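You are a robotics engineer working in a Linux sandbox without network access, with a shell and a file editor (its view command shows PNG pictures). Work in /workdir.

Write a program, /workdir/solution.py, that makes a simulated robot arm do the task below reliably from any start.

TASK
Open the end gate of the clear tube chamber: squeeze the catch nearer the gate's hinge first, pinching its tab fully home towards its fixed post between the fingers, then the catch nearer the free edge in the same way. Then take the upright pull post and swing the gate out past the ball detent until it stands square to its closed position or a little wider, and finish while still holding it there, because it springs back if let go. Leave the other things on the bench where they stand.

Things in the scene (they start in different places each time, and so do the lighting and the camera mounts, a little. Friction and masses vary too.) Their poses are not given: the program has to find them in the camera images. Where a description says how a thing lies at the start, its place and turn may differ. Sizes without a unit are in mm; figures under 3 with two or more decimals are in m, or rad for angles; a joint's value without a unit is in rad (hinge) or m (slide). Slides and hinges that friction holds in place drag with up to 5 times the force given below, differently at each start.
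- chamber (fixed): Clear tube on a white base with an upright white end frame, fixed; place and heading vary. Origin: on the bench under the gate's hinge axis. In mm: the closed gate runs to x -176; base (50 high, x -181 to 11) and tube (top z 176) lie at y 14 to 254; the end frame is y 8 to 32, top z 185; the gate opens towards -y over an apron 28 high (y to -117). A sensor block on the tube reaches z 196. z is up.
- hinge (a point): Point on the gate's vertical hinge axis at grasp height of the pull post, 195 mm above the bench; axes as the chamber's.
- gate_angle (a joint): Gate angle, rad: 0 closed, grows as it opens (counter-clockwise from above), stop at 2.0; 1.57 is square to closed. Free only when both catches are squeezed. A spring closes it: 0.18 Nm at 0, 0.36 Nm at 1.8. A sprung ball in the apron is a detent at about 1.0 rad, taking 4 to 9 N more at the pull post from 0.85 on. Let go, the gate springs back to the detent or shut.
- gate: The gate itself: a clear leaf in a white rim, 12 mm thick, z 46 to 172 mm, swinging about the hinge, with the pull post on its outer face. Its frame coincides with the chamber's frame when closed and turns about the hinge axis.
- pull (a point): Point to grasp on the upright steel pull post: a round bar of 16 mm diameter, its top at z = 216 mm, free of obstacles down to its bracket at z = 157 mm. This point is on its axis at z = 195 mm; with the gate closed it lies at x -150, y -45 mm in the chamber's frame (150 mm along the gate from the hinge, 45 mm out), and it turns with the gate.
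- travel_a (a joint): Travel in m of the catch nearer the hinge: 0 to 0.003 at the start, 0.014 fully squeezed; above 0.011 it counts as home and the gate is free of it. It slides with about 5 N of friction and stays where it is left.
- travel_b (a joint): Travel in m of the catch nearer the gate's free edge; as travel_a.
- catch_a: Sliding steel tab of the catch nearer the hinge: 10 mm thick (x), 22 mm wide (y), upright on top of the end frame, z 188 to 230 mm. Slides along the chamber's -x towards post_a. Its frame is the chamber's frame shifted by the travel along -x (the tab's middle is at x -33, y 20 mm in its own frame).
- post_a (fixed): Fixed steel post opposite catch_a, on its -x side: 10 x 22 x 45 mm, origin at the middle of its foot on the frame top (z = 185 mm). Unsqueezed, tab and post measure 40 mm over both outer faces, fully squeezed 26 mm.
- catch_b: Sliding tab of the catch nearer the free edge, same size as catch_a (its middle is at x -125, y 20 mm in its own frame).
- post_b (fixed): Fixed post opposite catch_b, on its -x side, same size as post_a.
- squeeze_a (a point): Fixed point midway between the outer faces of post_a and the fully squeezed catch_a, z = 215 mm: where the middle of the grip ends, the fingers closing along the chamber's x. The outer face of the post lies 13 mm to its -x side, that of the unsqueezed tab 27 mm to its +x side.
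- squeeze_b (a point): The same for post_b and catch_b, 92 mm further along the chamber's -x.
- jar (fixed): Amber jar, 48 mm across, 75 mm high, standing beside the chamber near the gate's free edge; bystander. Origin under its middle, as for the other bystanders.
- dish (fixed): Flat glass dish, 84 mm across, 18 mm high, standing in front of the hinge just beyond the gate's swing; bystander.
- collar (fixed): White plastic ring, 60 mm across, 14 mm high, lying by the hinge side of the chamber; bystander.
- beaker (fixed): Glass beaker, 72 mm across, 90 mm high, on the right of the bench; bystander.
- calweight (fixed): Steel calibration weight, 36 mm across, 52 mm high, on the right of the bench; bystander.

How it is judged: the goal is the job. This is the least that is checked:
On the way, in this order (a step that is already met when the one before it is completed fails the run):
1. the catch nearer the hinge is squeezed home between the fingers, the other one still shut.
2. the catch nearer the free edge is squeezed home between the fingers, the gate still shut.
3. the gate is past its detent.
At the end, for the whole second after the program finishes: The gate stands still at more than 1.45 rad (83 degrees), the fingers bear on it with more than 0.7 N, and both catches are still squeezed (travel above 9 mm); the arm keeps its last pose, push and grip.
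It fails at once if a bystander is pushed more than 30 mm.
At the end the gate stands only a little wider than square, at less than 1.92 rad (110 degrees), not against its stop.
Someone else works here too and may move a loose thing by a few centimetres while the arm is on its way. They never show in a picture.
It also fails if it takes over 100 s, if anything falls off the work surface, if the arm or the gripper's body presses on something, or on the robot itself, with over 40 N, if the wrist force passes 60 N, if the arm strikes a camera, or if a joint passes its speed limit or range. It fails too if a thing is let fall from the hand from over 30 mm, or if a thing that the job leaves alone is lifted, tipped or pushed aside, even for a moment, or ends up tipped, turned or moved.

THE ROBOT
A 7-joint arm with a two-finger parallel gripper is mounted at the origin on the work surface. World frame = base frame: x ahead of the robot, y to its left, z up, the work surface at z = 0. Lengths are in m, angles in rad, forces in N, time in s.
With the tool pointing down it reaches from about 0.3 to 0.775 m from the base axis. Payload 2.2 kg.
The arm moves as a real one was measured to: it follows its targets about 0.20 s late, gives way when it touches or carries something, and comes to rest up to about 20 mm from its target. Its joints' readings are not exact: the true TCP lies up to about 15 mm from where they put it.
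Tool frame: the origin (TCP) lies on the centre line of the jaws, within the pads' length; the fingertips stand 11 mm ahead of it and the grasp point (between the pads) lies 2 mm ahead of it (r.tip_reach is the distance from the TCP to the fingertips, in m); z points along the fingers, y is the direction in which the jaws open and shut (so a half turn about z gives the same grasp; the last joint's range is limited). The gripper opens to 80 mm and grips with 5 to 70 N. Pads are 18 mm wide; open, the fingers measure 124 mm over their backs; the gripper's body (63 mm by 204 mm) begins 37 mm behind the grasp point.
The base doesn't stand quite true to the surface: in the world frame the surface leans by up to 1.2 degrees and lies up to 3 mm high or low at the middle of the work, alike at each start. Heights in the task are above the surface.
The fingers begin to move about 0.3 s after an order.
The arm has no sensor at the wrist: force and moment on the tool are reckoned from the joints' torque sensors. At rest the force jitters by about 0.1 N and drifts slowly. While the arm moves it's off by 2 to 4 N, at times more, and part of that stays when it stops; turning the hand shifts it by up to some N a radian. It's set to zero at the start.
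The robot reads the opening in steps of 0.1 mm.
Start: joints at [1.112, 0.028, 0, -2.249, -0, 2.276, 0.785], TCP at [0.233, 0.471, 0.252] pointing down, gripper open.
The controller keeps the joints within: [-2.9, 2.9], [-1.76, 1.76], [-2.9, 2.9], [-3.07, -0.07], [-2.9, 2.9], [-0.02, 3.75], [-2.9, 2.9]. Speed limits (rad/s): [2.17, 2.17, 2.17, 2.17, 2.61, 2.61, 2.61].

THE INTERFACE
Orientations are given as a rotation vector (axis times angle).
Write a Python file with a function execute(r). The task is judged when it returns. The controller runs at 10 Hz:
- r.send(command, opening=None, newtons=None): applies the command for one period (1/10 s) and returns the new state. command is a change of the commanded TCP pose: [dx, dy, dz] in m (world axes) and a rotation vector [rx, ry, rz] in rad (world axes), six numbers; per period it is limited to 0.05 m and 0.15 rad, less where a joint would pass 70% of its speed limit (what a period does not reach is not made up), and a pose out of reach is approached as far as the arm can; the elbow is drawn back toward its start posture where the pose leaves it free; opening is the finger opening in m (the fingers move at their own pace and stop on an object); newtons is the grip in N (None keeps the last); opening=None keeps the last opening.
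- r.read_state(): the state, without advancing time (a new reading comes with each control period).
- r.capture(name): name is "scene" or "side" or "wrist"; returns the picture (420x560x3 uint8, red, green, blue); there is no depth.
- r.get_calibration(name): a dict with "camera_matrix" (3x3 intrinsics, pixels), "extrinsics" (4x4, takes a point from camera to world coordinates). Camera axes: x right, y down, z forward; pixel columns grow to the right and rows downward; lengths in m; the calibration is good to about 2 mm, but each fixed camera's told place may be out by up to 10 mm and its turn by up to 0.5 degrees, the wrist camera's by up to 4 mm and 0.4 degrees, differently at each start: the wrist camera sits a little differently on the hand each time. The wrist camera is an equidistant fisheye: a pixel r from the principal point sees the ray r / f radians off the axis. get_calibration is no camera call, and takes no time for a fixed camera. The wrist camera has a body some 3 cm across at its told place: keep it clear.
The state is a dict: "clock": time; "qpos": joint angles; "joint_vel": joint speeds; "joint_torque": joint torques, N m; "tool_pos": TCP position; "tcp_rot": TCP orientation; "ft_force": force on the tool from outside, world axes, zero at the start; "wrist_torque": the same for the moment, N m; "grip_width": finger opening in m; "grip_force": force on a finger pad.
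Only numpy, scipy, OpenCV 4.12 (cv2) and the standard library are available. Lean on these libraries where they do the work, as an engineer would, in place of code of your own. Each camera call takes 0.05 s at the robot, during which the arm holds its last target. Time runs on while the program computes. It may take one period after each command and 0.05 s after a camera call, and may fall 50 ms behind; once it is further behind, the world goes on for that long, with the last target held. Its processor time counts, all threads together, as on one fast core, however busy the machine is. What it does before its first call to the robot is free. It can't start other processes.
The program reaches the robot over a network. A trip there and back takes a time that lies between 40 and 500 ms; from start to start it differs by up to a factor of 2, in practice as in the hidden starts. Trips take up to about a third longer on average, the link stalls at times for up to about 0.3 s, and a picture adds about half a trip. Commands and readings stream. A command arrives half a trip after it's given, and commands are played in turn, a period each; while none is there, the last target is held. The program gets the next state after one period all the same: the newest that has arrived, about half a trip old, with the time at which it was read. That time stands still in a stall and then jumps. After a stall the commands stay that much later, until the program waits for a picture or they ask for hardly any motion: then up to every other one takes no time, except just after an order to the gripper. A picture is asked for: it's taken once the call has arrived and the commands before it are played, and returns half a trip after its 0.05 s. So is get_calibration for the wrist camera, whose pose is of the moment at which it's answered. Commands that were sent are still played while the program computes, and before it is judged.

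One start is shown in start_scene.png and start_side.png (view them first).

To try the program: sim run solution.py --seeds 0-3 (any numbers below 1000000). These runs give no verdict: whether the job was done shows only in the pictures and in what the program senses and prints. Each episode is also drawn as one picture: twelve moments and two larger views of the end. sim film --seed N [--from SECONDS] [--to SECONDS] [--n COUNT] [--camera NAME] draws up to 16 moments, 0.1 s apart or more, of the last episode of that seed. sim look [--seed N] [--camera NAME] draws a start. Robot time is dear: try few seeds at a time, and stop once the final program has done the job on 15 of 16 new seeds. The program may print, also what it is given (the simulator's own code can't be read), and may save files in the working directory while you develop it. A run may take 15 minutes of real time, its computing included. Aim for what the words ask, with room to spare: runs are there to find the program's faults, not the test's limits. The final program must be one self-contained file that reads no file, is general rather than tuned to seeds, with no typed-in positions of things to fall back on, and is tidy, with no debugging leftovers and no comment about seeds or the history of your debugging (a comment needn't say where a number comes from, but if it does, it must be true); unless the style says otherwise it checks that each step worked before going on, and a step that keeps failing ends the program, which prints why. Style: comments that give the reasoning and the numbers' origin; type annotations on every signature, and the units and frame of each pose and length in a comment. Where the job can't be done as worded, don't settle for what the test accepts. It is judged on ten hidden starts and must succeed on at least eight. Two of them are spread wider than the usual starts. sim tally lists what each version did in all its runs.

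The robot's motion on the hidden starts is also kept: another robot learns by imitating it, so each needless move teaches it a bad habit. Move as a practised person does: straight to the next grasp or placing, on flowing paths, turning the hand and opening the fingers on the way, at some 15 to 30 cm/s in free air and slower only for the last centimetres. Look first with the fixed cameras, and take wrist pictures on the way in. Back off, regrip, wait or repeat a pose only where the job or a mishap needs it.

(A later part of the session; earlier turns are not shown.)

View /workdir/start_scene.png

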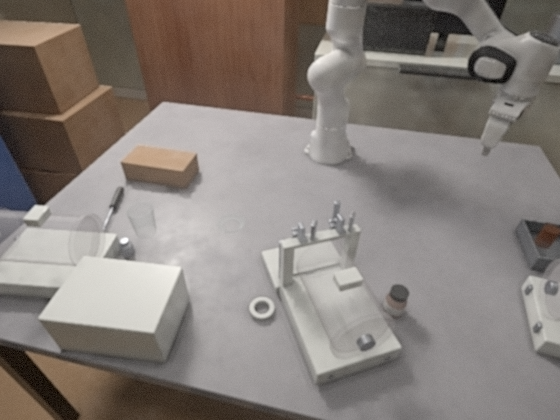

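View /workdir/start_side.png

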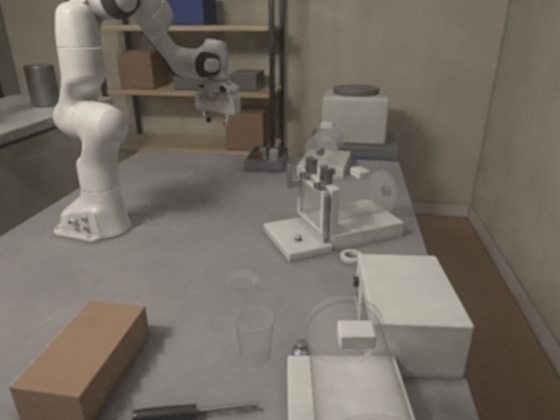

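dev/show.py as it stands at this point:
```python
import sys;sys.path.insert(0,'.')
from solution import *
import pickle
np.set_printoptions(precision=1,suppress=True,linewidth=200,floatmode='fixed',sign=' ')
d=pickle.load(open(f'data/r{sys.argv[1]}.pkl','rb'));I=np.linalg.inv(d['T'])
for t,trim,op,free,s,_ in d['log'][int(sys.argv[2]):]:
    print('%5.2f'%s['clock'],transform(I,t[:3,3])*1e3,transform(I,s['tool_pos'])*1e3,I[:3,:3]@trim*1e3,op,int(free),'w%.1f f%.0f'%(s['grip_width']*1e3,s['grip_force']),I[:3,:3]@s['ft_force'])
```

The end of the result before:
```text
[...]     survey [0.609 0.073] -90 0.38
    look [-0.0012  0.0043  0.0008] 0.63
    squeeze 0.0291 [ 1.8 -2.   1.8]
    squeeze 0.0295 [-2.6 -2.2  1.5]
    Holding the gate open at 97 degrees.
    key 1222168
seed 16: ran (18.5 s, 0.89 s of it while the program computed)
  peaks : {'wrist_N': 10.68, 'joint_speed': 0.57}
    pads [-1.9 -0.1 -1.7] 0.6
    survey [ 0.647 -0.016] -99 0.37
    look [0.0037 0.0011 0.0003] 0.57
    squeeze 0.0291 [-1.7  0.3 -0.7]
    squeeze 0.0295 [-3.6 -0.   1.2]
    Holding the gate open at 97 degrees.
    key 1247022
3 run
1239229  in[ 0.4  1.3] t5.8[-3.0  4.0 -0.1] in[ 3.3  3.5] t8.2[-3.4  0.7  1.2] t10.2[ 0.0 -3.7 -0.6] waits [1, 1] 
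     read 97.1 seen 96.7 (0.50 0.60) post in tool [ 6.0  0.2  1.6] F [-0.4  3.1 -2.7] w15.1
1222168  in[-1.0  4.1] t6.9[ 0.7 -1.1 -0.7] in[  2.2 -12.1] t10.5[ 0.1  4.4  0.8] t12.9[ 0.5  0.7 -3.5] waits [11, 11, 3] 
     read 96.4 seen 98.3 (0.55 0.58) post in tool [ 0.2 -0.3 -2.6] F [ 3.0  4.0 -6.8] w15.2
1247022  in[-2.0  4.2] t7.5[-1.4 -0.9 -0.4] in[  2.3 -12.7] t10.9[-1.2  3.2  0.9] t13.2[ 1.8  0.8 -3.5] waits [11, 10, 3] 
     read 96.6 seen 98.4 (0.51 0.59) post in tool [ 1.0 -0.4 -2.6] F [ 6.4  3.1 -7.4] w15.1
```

```bash
cd /workdir; python3 dev/show.py 1247022 24 | head -100; python3 dev/show.py 1239229 12 | head -70
```

```text
 3.82 [-57.6  11.1 325.5] [-87.9 -49.1 343.2] [-0.0 -0.0 -0.0] 0.066 1 w66.0 f0 [ 0.1 -3.0  0.6]
 3.92 [-54.2  15.7 314.1] [-73.9 -29.2 339.2] [-0.0 -0.0 -0.0] 0.066 1 w66.0 f0 [ 0.1 -3.3  0.9]
 4.01 [-53.5  16.6 304.5] [-64.2 -15.8 334.5] [-0.0 -0.0 -0.0] 0.066 1 w66.0 f0 [-0.8 -3.3  0.9]
 4.12 [-53.5  16.6 298.1] [-55.1  -2.4 325.0] [-0.0 -0.0 -0.0] 0.066 1 w66.0 f0 [ 1.7 -2.1  0.6]
 4.22 [-53.5  16.5 294.8] [-50.9   3.9 313.7] [-0.0 -0.0 -0.0] 0.066 1 w66.0 f0 [-1.2 -1.6 -0.4]
 4.90 [-53.1  16.5 291.7] [-53.9   9.0 291.7] [ 0.1  1.4 -0.0] 0.066 1 w66.0 f0 [ 0.9 -3.0 -0.5]
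 5.00 [-51.9  16.5 283.7] [-54.0   9.0 291.7] [ 0.2  2.9  0.6] 0.066 1 w66.0 f0 [ 1.0 -3.1 -0.5]
 5.09 [-50.9  16.5 271.0] [-54.2   8.9 291.5] [ 0.3  5.0  1.5] 0.066 1 w66.0 f0 [ 0.2 -3.0 -0.4]
 5.20 [-50.6  16.5 257.4] [-54.2   9.6 290.0] [ 0.5  6.5  1.5] 0.066 1 w66.0 f0 [-1.5 -3.0  1.4]
 5.30 [-50.5  16.5 244.1] [-53.7  11.7 285.4] [ 0.7  7.8  1.5] 0.066 1 w66.0 f0 [ 0.7 -1.5  2.0]
 5.41 [-50.5  16.5 233.5] [-52.9  15.1 275.2] [ 1.0  8.8  1.5] 0.066 1 w66.0 f0 [ 0.4 -2.9  0.7]
 5.50 [-50.5  16.5 225.8] [-52.4  17.6 262.9] [ 1.4  9.1  1.5] 0.066 1 w66.0 f0 [ 0.2 -1.9  0.1]
 5.60 [-50.5  16.5 220.9] [-52.3  19.5 248.1] [ 1.8  8.9  1.5] 0.066 1 w66.0 f0 [-0.3 -1.9  0.1]
 5.71 [-50.5  16.5 219.0] [-52.5  20.7 234.2] [ 2.2  8.3  1.5] 0.066 1 w66.0 f0 [ 0.3 -2.8  0.2]
 5.80 [-50.5  16.5 219.0] [-52.5  21.2 225.7] [ 2.6  7.5  1.5] None 1 w66.0 f0 [-0.0 -2.9  0.7]
 5.90 [-50.5  16.5 219.0] [-52.3  21.5 220.3] [ 3.0  6.5  1.5] None 1 w66.0 f0 [-2.0 -2.0 -0.1]
 6.01 [-50.5  16.5 219.0] [-51.8  21.4 218.3] [ 3.3  5.5  1.5] None 1 w66.0 f0 [-0.8 -2.3  0.6]
 6.08 [-50.5  16.5 219.0] [-51.5  21.6 218.0] [ 3.6  4.5  1.5] None 1 w66.0 f0 [-1.0 -2.1  0.9]
 6.21 [-50.5  16.5 219.0] [-51.1  21.8 217.6] [ 3.8  3.5  1.7] None 1 w66.0 f0 [-0.7 -3.0  0.4]
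 6.30 [-50.5  16.5 219.0] [-50.8  21.8 217.0] [ 3.9  2.5  2.0] None 1 w66.0 f0 [-0.4 -3.6  0.6]
 6.39 [-50.5  16.5 219.0] [-50.6  21.6 216.3] [ 4.0  1.4  2.4] None 1 w66.0 f0 [ 0.6 -3.4  0.7]
 6.50 [-50.5  16.5 219.0] [-50.5  21.3 215.4] [ 4.0  0.4  2.9] None 1 w66.0 f0 [-1.0 -1.9  0.4]
 6.61 [-50.5  16.5 219.0] [-50.4  20.8 214.9] [ 4.0 -0.6  3.6] None 1 w66.0 f0 [-1.0 -2.7  0.0]
 6.69 [-50.5  16.5 219.0] [-50.3  20.3 214.9] [ 4.0 -1.5  4.5] None 1 w66.0 f0 [-0.5 -1.4 -0.1]
 6.80 [-50.5  16.5 219.0] [-50.3  19.4 215.5] [ 4.0 -2.2  5.3] None 1 w66.0 f0 [ 0.1 -1.8  0.3]
 6.90 [-50.5  16.5 219.0] [-50.2  18.5 216.4] [ 4.0 -2.2  5.3] 0.0 0 w66.0 f0 [-0.1 -1.9  0.5]
 7.00 [-50.5  16.5 219.0] [-50.2  17.6 217.4] [ 4.0 -2.2  5.3] 0.0 0 w66.0 f0 [ 0.1 -1.3  0.1]
 7.11 [-51.7  16.5 219.0] [-50.2  16.8 218.3] [ 4.0 -2.2  5.3] 0.0 0 w66.0 f0 [ 0.5 -1.4 -1.2]
 7.21 [-54.1  16.5 219.0] [-50.2  16.3 218.8] [ 4.0 -2.2  5.3] 0.0 0 w66.0 f0 [ 0.4 -1.5 -1.0]
 7.31 [-56.5  16.5 219.0] [-50.3  16.1 218.9] [ 4.0 -2.2  5.3] 0.0 0 w61.9 f0 [ 0.7 -0.8 -1.8]
 7.40 [-56.5  16.5 219.0] [-51.0  15.9 218.8] [ 4.0 -2.2  5.3] None 0 w53.6 f0 [ 0.5 -2.2 -1.3]
 7.50 [-56.5  16.5 219.0] [-51.9  15.6 218.6] [ 4.0 -2.2  5.3] None 0 w43.7 f5 [ 8.4 -2.5  0.7]
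 7.60 [-56.5  16.5 219.0] [-54.6  15.7 218.7] [ 4.0 -2.2  5.3] None 0 w34.0 f13 [-0.6  0.5 -1.8]
 7.70 [-56.5  16.5 219.0] [-56.8  15.7 218.7] [ 4.0 -2.2  5.3] None 0 w29.1 f50 [ 0.4 -1.4 -1.6]
 7.80 [-56.5  16.5 219.0] [-56.8  15.6 218.7] [ 4.0 -2.2  5.3] None 0 w29.1 f50 [-0.0 -1.7 -0.7]
 7.90 [-56.5  16.5 219.0] [-56.8  15.6 218.6] [ 4.0 -2.2  5.3] 0.066 0 w29.1 f50 [-0.1 -1.3 -0.1]
 7.94 [-56.5  16.5 219.0] [-56.8  15.6 218.6] [ 4.0 -2.2  5.3] 0.066 0 w29.1 f50 [-0.2 -1.0 -0.2]
 7.94 [-56.4  16.5 222.8] [-56.8  15.6 218.6] [ 4.0 -2.0  5.4] None 1 w29.1 f50 [-0.2 -1.0 -0.2]
 8.21 [-56.4  16.5 232.2] [-56.7  15.6 218.6] [ 4.1 -1.7  5.5] None 1 w29.1 f50 [-0.3 -0.7 -0.4]
 8.30 [-58.7  16.5 247.0] [-56.5  15.7 218.7] [ 4.2 -1.4  5.6] None 1 w32.8 f0 [-0.7 -1.9 -0.3]
 8.40 [-72.2  16.5 259.8] [-56.3  15.7 218.7] [ 4.2 -1.4  5.6] None 1 w41.6 f0 [-0.4 -2.9 -0.6]
 8.50 [-91.2  16.5 263.7] [-56.1  15.9 219.7] [ 4.2 -1.4  5.6] None 1 w51.5 f0 [-0.5 -3.0 -1.4]
 8.61 [-110.6   16.5  263.4] [-56.1  16.7 224.4] [ 4.2 -1.4  5.6] None 1 w62.2 f0 [-0.4 -2.7 -0.8]
 8.69 [-128.6   16.5  258.7] [-57.1  16.7 232.0] [ 4.2 -1.4  5.6] None 1 w65.3 f0 [ 0.3 -1.6 -1.0]
 8.79 [-139.3   16.5  247.9] [-62.8  16.1 245.1] [ 4.2 -1.4  5.6] None 1 w65.9 f0 [-0.1 -1.5 -2.3]
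 8.82 [-142.1   16.5  236.0] [-66.3  15.9 249.7] [ 4.2 -1.4  5.6] None 1 w65.9 f0 [ 2.1 -1.3 -0.0]
 9.00 [-142.5   16.5  227.0] [-95.0  13.0 265.4] [ 4.2 -1.4  5.6] None 1 w66.0 f0 [ 1.2 -2.3  0.9]
 9.10 [-142.5   16.5  221.4] [-114.6    9.6  266.5] [ 4.2 -1.4  5.6] None 1 w66.0 f0 [ 0.4 -2.5  1.5]
 9.19 [-142.5   16.5  219.0] [-129.4    6.4  261.7] [ 4.2 -1.4  5.6] None 1 w66.0 f0 [-0.2 -2.1  1.1]
 9.30 [-142.5   16.5  219.0] [-138.6    3.6  250.2] [ 4.2 -1.4  5.6] None 1 w66.0 f0 [-1.2 -2.1  2.7]
 9.40 [-142.5   16.5  219.0] [-140.2    3.8  238.1] [ 3.7 -0.1  5.6] None 1 w66.0 f0 [ 1.1 -2.6  0.2]
 9.50 [-142.5   16.5  219.0] [-140.0    4.9  228.1] [ 3.4  1.3  5.6] None 1 w66.0 f0 [-0.0 -3.4  0.3]
 9.60 [-142.5   16.5  219.0] [-139.8    5.5  222.2] [ 3.1  2.6  5.5] None 1 w66.0 f0 [ 0.5 -3.5  0.6]
 9.71 [-142.5   16.5  219.0] [-140.0    6.2  220.5] [ 2.7  4.0  5.5] None 1 w66.0 f0 [-0.6 -3.8  0.9]
 9.81 [-142.5   16.5  219.0] [-140.4    7.5  221.6] [ 2.3  5.3  5.2] None 1 w66.0 f0 [ 0.5 -3.3  0.8]
 9.90 [-142.5   16.5  219.0] [-140.9    8.9  222.9] [ 2.0  6.7  4.7] None 1 w66.0 f0 [-0.4 -4.0  1.1]
10.01 [-142.5   16.5  219.0] [-141.3   10.6  223.8] [ 1.7  8.1  4.7] None 1 w66.0 f0 [-0.2 -3.0  0.4]
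10.11 [-142.5   16.5  219.0] [-141.7   12.0  223.7] [ 1.4  9.3  3.8] None 1 w66.0 f0 [-0.9 -3.4  0.5]
10.20 [-142.5   16.5  219.0] [-142.0   13.4  223.2] [  1.2  10.2   2.8] None 1 w66.0 f0 [-0.3 -3.2 -0.7]
10.30 [-142.5   16.5  219.0] [-142.4   14.9  222.5] [  1.2  10.2   2.8] 0.0 0 w66.0 f0 [ 0.4 -3.1 -0.2]
10.40 [-142.5   16.5  219.0] [-142.7   16.4  221.7] [  1.2  10.2   2.8] 0.0 0 w66.0 f0 [-0.5 -2.8 -0.9]
10.50 [-143.7   16.5  219.0] [-142.9   17.6  220.8] [  1.2  10.2   2.8] 0.0 0 w66.0 f0 [-1.2 -3.3  1.1]
10.59 [-146.1   16.5  219.0] [-143.0   18.3  220.1] [  1.2  10.2   2.8] 0.0 0 w66.0 f0 [-0.6 -3.8  0.7]
10.70 [-148.5   16.5  219.0] [-143.1   18.8  219.7] [  1.2  10.2   2.8] 0.0 0 w65.3 f0 [-0.2 -3.1  1.0]
10.79 [-148.5   16.5  219.0] [-143.2   19.2  219.7] [  1.2  10.2   2.8] None 0 w58.3 f0 [-0.4 -2.9  0.9]
10.90 [-148.5   16.5  219.0] [-143.7   19.7  219.9] [  1.2  10.2   2.8] None 0 w47.8 f0 [-0.5 -4.2  1.7]
11.00 [-148.5   16.5  219.0] [-145.3   19.8  219.7] [  1.2  10.2   2.8] None 0 w38.1 f14 [-3.7 -3.2 -0.4]
11.10 [-148.5   16.5  219.0] [-149.3   19.9  219.5] [  1.2  10.2   2.8] None 0 w29.5 f50 [ 2.7 -6.8 13.9]
11.20 [-148.5   16.5  219.0] [-149.3   19.9  219.7] [  1.2  10.2   2.8] None 0 w29.5 f50 [ 0.6 -3.6  1.2]
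11.31 [-148.5   16.5  219.0] [-149.3   19.9  219.7] [  1.2  10.2   2.8] 0.056 0 w29.5 f50 [-0.0 -3.6 -0.1]
11.40 [-148.5   16.5  219.0] [-149.3   19.9  219.6] [  1.2  10.2   2.8] 0.056 0 w29.5 f50 [-0.3 -3.6  0.1]
11.50 [-148.6   13.2  219.7] [-149.3   19.9  219.7] [ 1.7  8.5  2.6] None 1 w29.5 f50 [-0.1 -4.0  0.1]
11.60 [-148.8    4.5  221.3] [-149.3   19.9  219.7] [ 2.2  6.9  2.4] None 1 w29.5 f50 [-0.1 -3.6 -0.0]
11.71 [-149.1   -8.9  223.8] [-149.2   19.9  219.7] [ 2.6  5.3  2.2] None 1 w30.9 f6 [ 0.2 -3.4  1.5]
11.80 [-149.5  -23.0  226.0] [-149.2   19.8  219.6] [ 3.1  3.6  2.0] None 1 w38.0 f0 [ 0.4 -0.9 -0.7]
11.91 [-149.8  -37.0  225.9] [-148.9   17.5  218.2] [ 3.3  3.0  2.0] None 1 w48.5 f0 [-1.5 -1.4 -0.9]
11.99 [-150.0  -44.2  217.8] [-148.6   11.7  217.0] [ 3.6  2.4  2.0] None 1 w54.6 f0 [ 0.5 -2.2  0.3]
12.09 [-150.0  -44.9  209.4] [-149.5    1.3  217.2] [ 3.8  1.8  2.1] None 1 w55.8 f0 [-0.7 -0.7  0.3]
12.20 [-150.0  -45.0  204.1] [-151.0  -12.9  218.8] [ 4.1  1.1  2.1] None 1 w56.0 f0 [ 0.6 -3.0  1.0]
12.31 [-150.0  -45.0  202.0] [-152.0  -26.4  217.8] [ 4.3  0.5  2.1] None 1 w56.0 f0 [-0.2 -3.1 -0.7]
12.40 [-150.0  -45.0  202.0] [-151.4  -34.4  213.3] [ 4.3  0.5  2.1] None 1 w56.0 f0 [-0.6 -2.2  1.5]
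12.50 [-150.0  -45.0  202.0] [-150.0  -39.3  206.5] [ 4.3  0.5  2.1] None 1 w56.0 f0 [-0.3 -3.0  1.3]
12.59 [-150.0  -45.0  202.0] [-149.0  -42.0  201.2] [ 4.3 -0.6  2.1] None 1 w56.0 f0 [-0.0 -2.5  0.3]
12.59 [-150.0  -45.0  202.0] [-149.0  -42.0  201.2] [ 4.1 -1.2  2.1] 0.0 1 w56.0 f0 [-0.0 -2.5  0.3]
12.80 [-150.0  -45.0  202.0] [-148.4  -43.6  198.1] [ 4.1 -1.2  2.1] None 0 w56.0 f0 [ 0.3 -1.1  0.5]
12.91 [-150.0  -45.0  202.0] [-148.4  -43.6  198.2] [ 4.1 -1.2  2.1] None 0 w56.0 f0 [-0.5 -1.5  1.1]
13.00 [-150.0  -45.0  202.0] [-148.4  -43.8  198.3] [ 4.1 -1.2  2.1] None 0 w56.0 f0 [-0.4 -1.5  0.4]
13.11 [-150.0  -45.0  202.0] [-148.3  -44.1  198.5] [ 4.1 -1.2  2.1] None 0 w54.9 f0 [ 0.1 -1.2  0.1]
13.20 [-150.0  -45.0  202.0] [-148.2  -44.2  198.5] [ 4.1 -1.2  2.1] None 0 w47.6 f0 [-0.2 -1.2  0.8]
13.29 [-150.0  -45.0  202.0] [-148.2  -44.3  198.6] [ 4.1 -1.2  2.1] None 0 w38.6 f0 [-0.1 -0.7  1.0]
13.40 [-150.0  -45.0  202.0] [-148.2  -44.3  198.6] [ 4.1 -1.2  2.1] None 0 w27.8 f0 [-0.3 -0.5  1.1]
13.49 [-150.0  -45.0  202.0] [-149.4  -44.5  198.7] [ 4.1 -1.2  2.1] None 0 w18.7 f2 [-3.6 -0.4 -2.1]
13.60 [-150.0  -45.0  202.0] [-151.0  -44.9  198.6] [ 4.1 -1.2  2.1] None 0 w15.1 f60 [-0.3 -1.2 -0.3]
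13.70 [-150.0  -45.0  202.0] [-151.0  -44.9  198.6] [ 4.1 -1.2  2.1] None 0 w15.1 f60 [-0.3 -1.2 -0.1]
13.80 [-148.7  -49.1  202.0] [-151.0  -44.9  198.6] [ 4.1 -1.2  2.1] None 0 w15.1 f60 [-0.3 -1.2 -0.0]
13.90 [-145.2  -58.7  202.0] [-151.0  -44.9  198.6] [ 4.1 -1.2  2.1] None 0 w15.1 f60 [-0.2 -1.2 -0.2]
13.99 [-138.7  -72.6  202.0] [-151.0  -44.9  198.6] [ 4.1 -1.2  2.1] None 0 w15.1 f60 [-0.1 -1.1  0.8]
14.10 [-130.6  -86.4  202.0] [-150.8  -45.5  198.6] [ 4.1 -1.2  2.1] None 0 w15.1 f60 [-1.7 -0.1  1.8]
14.20 [-121.1  -99.3  202.0] [-149.6  -49.6  198.6] [ 4.1 -1.2  2.1] None 0 w15.1 f60 [-1.7 -1.4  1.1]
14.31 [-110.4 -111.1  202.0] [-145.9  -59.3  198.7] [ 4.1 -1.2  2.1] None 0 w15.1 f60 [-1.4 -1.9  2.1]
 2.52 [-234.1   23.6  340.5] [-314.2   35.1  325.0] [ 0.0  0.0 -0.0] 0.066 1 w66.0 f0 [-1.7  0.3 -1.7]
 2.63 [-204.7   20.9  342.5] [-283.8   30.0  328.4] [ 0.0  0.0 -0.0] 0.066 1 w66.0 f0 [-1.0 -0.3 -1.1]
 2.73 [-175.2   18.2  343.6] [-257.9   25.4  332.2] [ 0.0  0.0 -0.0] 0.066 1 w66.0 f0 [-1.4 -0.1 -0.8]
 2.83 [-145.9   15.4  343.6] [-229.5   20.1  336.9] [ 0.0  0.0 -0.0] 0.066 1 w66.0 f0 [-1.0  0.1 -0.3]
 2.92 [-119.2   12.9  342.3] [-200.7   15.3  340.7] [ 0.0  0.0 -0.0] 0.066 1 w66.0 f0 [-0.6 -0.1  0.3]
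 3.03 [-96.1  10.7 339.1] [-169.3   10.5  342.7] [ 0.0  0.0 -0.0] 0.066 1 w66.0 f0 [-0.3 -0.0 -0.9]
 3.12 [-77.1   8.8 333.4] [-143.4    6.8  342.6] [ 0.0  0.0 -0.0] 0.066 1 w66.0 f0 [-1.2 -0.3  0.2]
 3.23 [-63.9   7.4 323.6] [-117.9    3.7  340.7] [ 0.0  0.0 -0.0] 0.066 1 w66.0 f0 [-1.2  0.3 -0.1]
 3.33 [-59.0   6.7 311.5] [-96.5   1.3 336.6] [ 0.0  0.0 -0.0] 0.066 1 w66.0 f0 [-0.9 -0.4  0.1]
 3.42 [-58.2   6.5 301.8] [-80.2  -0.8 329.8] [ 0.0  0.0 -0.0] 0.066 1 w66.0 f0 [ 0.4  0.5 -0.4]
 3.53 [-58.2   6.4 295.4] [-68.9  -2.4 319.1] [ 0.0  0.0 -0.0] 0.066 1 w66.0 f0 [ 0.2 -0.1  0.6]
 3.63 [-58.2   6.4 292.1] [-63.8  -2.3 307.8] [ 0.0  0.0 -0.0] 0.066 1 w66.0 f0 [-0.7 -0.8 -0.5]
 4.27 [-57.1   7.8 289.6] [-62.3   2.4 289.5] [ 0.8  0.8 -0.0] 0.066 1 w66.0 f0 [-1.2  0.7  1.2]
 4.37 [-54.3  11.5 283.0] [-62.2   2.4 289.5] [ 2.0  2.0  0.8] 0.066 1 w66.0 f0 [-0.6  0.6  0.9]
 4.47 [-51.6  15.1 271.1] [-62.2   3.0 289.3] [ 3.2  3.2  1.6] 0.066 1 w66.0 f0 [-0.6  0.1  1.3]
 4.58 [-50.7  16.2 257.5] [-61.0   4.8 287.2] [ 4.0  3.8  1.5] 0.066 1 w66.0 f0 [-1.3 -0.6  0.9]
 4.67 [-50.5  16.4 244.2] [-58.3   7.9 281.1] [ 4.0  3.8  1.5] 0.066 1 w66.0 f0 [-0.7 -0.8  2.3]
 4.78 [-50.5  16.5 233.5] [-55.3  11.2 270.2] [ 4.0  3.8  1.5] 0.066 1 w66.0 f0 [-0.5 -0.5  1.8]
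 4.87 [-50.5  16.5 225.8] [-52.8  14.2 257.9] [ 4.0  3.8  1.5] 0.066 1 w66.0 f0 [-0.5  0.7 -0.4]
 4.97 [-50.5  16.5 220.9] [-51.0  16.6 244.4] [ 4.0  3.8  1.5] 0.066 1 w66.0 f0 [-1.6  0.5  0.3]
 5.06 [-50.5  16.5 219.0] [-50.1  17.8 233.9] [ 4.1  3.8  1.5] 0.066 1 w66.0 f0 [-0.6  0.5  1.3]
 5.17 [-50.5  16.5 219.0] [-49.6  18.4 225.2] [ 4.1  3.8  1.5] 0.0 0 w66.0 f0 [ 0.4  0.9 -0.8]
 5.27 [-50.5  16.5 219.0] [-49.3  18.6 220.9] [ 4.1  3.8  1.5] 0.0 0 w66.0 f0 [-0.7  0.6 -0.0]
 5.37 [-51.7  16.5 219.0] [-49.1  18.8 219.7] [ 4.1  3.8  1.5] 0.0 0 w66.0 f0 [ 0.3 -0.5 -1.5]
 5.47 [-54.1  16.5 219.0] [-49.0  19.0 219.6] [ 4.1  3.8  1.5] 0.0 0 w65.6 f0 [ 0.7 -0.7 -0.2]
 5.58 [-56.5  16.5 219.0] [-49.3  19.3 219.4] [ 4.1  3.8  1.5] 0.0 0 w58.3 f0 [ 1.2 -1.0 -1.1]
 5.67 [-56.5  16.5 219.0] [-50.3  20.0 219.2] [ 4.1  3.8  1.5] None 0 w48.6 f0 [ 0.2  0.2 -0.9]
 5.78 [-56.5  16.5 219.0] [-53.5  20.5 218.9] [ 4.1  3.8  1.5] None 0 w38.9 f16 [-6.6 -3.2  2.4]
 5.88 [-56.5  16.5 219.0] [-58.2  20.5 218.9] [ 4.1  3.8  1.5] None 0 w29.3 f49 [ 3.6 -1.1 -3.0]
 5.97 [-56.5  16.5 219.0] [-58.1  20.5 218.9] [ 4.1  3.8  1.5] None 0 w29.3 f50 [-1.6 -1.4  3.3]
 6.07 [-56.5  16.5 219.0] [-58.1  20.5 218.9] [ 4.1  3.8  1.5] 0.066 0 w29.3 f50 [-2.4 -1.3  3.4]
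 6.17 [-56.5  16.5 219.0] [-58.1  20.5 218.9] [ 4.1  3.8  1.5] 0.066 0 w29.3 f50 [-2.3 -1.7  3.3]
 6.28 [-56.4  16.5 222.8] [-58.1  20.5 218.9] [ 4.5  2.6  1.6] None 1 w29.3 f50 [-2.9 -1.7  3.8]
 6.37 [-56.4  16.5 232.2] [-58.0  20.5 218.9] [ 5.0  1.4  1.6] None 1 w29.6 f41 [-1.7 -2.4  2.8]
 6.47 [-58.7  16.5 247.0] [-57.1  20.1 219.1] [ 5.5  0.2  1.6] None 1 w37.0 f0 [-0.7  0.1 -0.8]
 6.58 [-72.2  16.5 259.8] [-55.5  19.5 221.2] [ 5.5  0.2  1.6] None 1 w46.7 f0 [ 0.1 -0.1 -1.6]
 6.67 [-91.2  16.5 263.7] [-54.3  19.9 227.6] [ 5.5  0.2  1.6] None 1 w55.7 f0 [-0.7  1.1 -1.3]
 6.78 [-110.6   16.5  263.4] [-58.4  21.1 240.3] [ 5.5  0.2  1.6] None 1 w64.5 f0 [ 0.8 -1.0 -1.6]
 6.88 [-128.6   16.5  258.7] [-69.2  24.1 252.6] [ 5.5  0.2  1.6] None 1 w65.8 f0 [-0.2 -0.5  0.7]
 6.97 [-139.3   16.5  247.9] [-84.5  26.3 259.2] [ 5.5  0.2  1.6] None 1 w66.0 f0 [ 1.4  0.3  1.5]
 7.07 [-142.1   16.5  236.0] [-104.8   26.6  259.8] [ 5.5  0.2  1.6] None 1 w66.0 f0 [-0.1 -0.4 -0.3]
 7.17 [-142.5   16.5  227.0] [-123.4   25.3  254.7] [ 5.5  0.2  1.6] None 1 w66.0 f0 [-0.6  1.0  0.2]
 7.28 [-142.5   16.5  221.4] [-135.3   23.3  244.4] [ 5.5  0.2  1.6] None 1 w66.0 f0 [-0.6  1.3  0.1]
 7.37 [-142.5   16.5  219.0] [-139.2   20.0  235.4] [ 5.5  0.2  1.6] None 1 w66.0 f0 [-1.8  0.7 -0.9]
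 7.47 [-142.5   16.5  219.0] [-140.6   17.2  227.7] [ 5.5  0.2  1.6] None 1 w66.0 f0 [ 0.6  0.6 -0.8]
 7.57 [-142.5   16.5  219.0] [-141.1   16.2  222.9] [ 5.5  0.2  1.6] 0.0 0 w66.0 f0 [-1.4  0.1 -0.5]
 7.62 [-142.5   16.5  219.0] [-141.2   16.0  221.3] [ 5.5  0.2  1.6] 0.0 0 w66.0 f0 [-0.7 -0.0 -0.7]
 7.77 [-143.7   16.5  219.0] [-141.1   16.2  220.6] [ 5.5  0.2  1.6] 0.0 0 w66.0 f0 [-0.2 -0.2 -0.3]
 7.88 [-146.1   16.5  219.0] [-141.0   16.3  220.6] [ 5.5  0.2  1.6] 0.0 0 w65.6 f0 [-0.4 -0.5 -0.4]
 7.97 [-148.5   16.5  219.0] [-141.0   16.3  220.6] [ 5.5  0.2  1.6] 0.0 0 w59.0 f0 [-0.0 -0.2 -0.5]
 8.07 [-148.5   16.5  219.0] [-141.5   16.4  220.5] [ 5.5  0.2  1.6] None 0 w49.4 f0 [-0.2  0.4  0.4]
 8.18 [-148.5   16.5  219.0] [-145.9   17.2  220.2] [ 5.5  0.2  1.6] None 0 w38.9 f19 [-12.6  -4.0   5.2]
 8.27 [-148.5   16.5  219.0] [-150.6   17.2  220.2] [ 5.5  0.2  1.6] None 0 w30.0 f37 [ 7.5 -4.0 -9.2]
 8.38 [-148.5   16.5  219.0] [-150.5   17.1  220.1] [ 5.5  0.2  1.6] None 0 w29.7 f50 [-4.4 -1.4  3.9]
 8.47 [-148.5   16.5  219.0] [-150.5   17.1  220.1] [ 5.5  0.2  1.6] 0.056 0 w29.7 f50 [-4.3 -1.4  3.9]
 8.57 [-148.5   16.5  219.0] [-150.5   17.1  220.1] [ 5.5  0.2  1.6] 0.056 0 w29.7 f50 [-4.2 -1.4  3.7]
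 8.67 [-148.6   13.2  219.7] [-150.5   17.1  220.1] [ 5.7 -0.5  1.3] None 1 w29.7 f50 [-4.2 -1.4  3.8]
 8.74 [-148.8    4.5  221.3] [-150.5   17.1  220.1] [ 6.0 -1.3  1.0] None 1 w29.7 f50 [-4.1 -1.4  3.9]
 8.87 [-149.1   -8.9  223.8] [-149.5   16.7  220.1] [ 6.2 -2.0  0.7] None 1 w36.7 f0 [-2.1  0.4  0.0]
 8.97 [-149.5  -23.0  226.0] [-147.0   13.0  218.4] [ 6.1 -2.6  0.5] None 1 w47.1 f0 [-0.6  1.5  0.1]
 9.07 [-149.8  -37.0  225.9] [-145.1    5.8  217.0] [ 5.7 -3.2  0.5] None 1 w54.3 f0 [-0.8 -0.1 -0.8]
 9.17 [-150.0  -44.2  217.8] [-143.8   -5.4  217.1] [ 5.4 -3.8  0.5] None 1 w55.8 f0 [-0.2  2.0 -0.5]
 9.27 [-150.0  -44.9  209.4] [-143.2  -18.9  218.3] [ 5.0 -4.3  0.5] None 1 w55.9 f0 [-1.7  1.0  0.0]
 9.36 [-150.0  -45.0  204.1] [-143.5  -30.5  218.1] [ 4.7 -4.9  0.5] None 1 w56.0 f0 [ 0.1  0.5  0.2]
 9.47 [-150.0  -45.0  202.0] [-145.2  -40.2  213.8] [ 4.3 -5.5  0.5] None 1 w56.0 f0 [-0.7  0.9  1.1]
 9.57 [-150.0  -45.0  202.0] [-147.7  -45.1  207.2] [ 4.3 -5.5  0.5] None 1 w56.0 f0 [ 0.1  1.2  0.7]
 9.67 [-150.0  -45.0  202.0] [-149.3  -47.7  203.4] [ 4.3 -5.5  0.5] 0.0 1 w56.0 f0 [-1.1  0.2 -0.0]
 9.78 [-150.0  -45.0  202.0] [-150.1  -48.9  201.5] [ 4.3 -5.5  0.5] None 0 w56.0 f0 [-2.3  0.4 -0.8]
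 9.87 [-150.0  -45.0  202.0] [-150.1  -48.9  201.3] [ 4.3 -5.5  0.5] None 0 w56.0 f0 [-1.0  0.4 -0.6]
 9.97 [-150.0  -45.0  202.0] [-150.0  -48.8  201.4] [ 4.3 -5.5  0.5] None 0 w55.6 f0 [-1.9  0.4 -0.5]
Exception ignored on flushing sys.stdout:
BrokenPipeError: [Errno 32] Broken pipe
```

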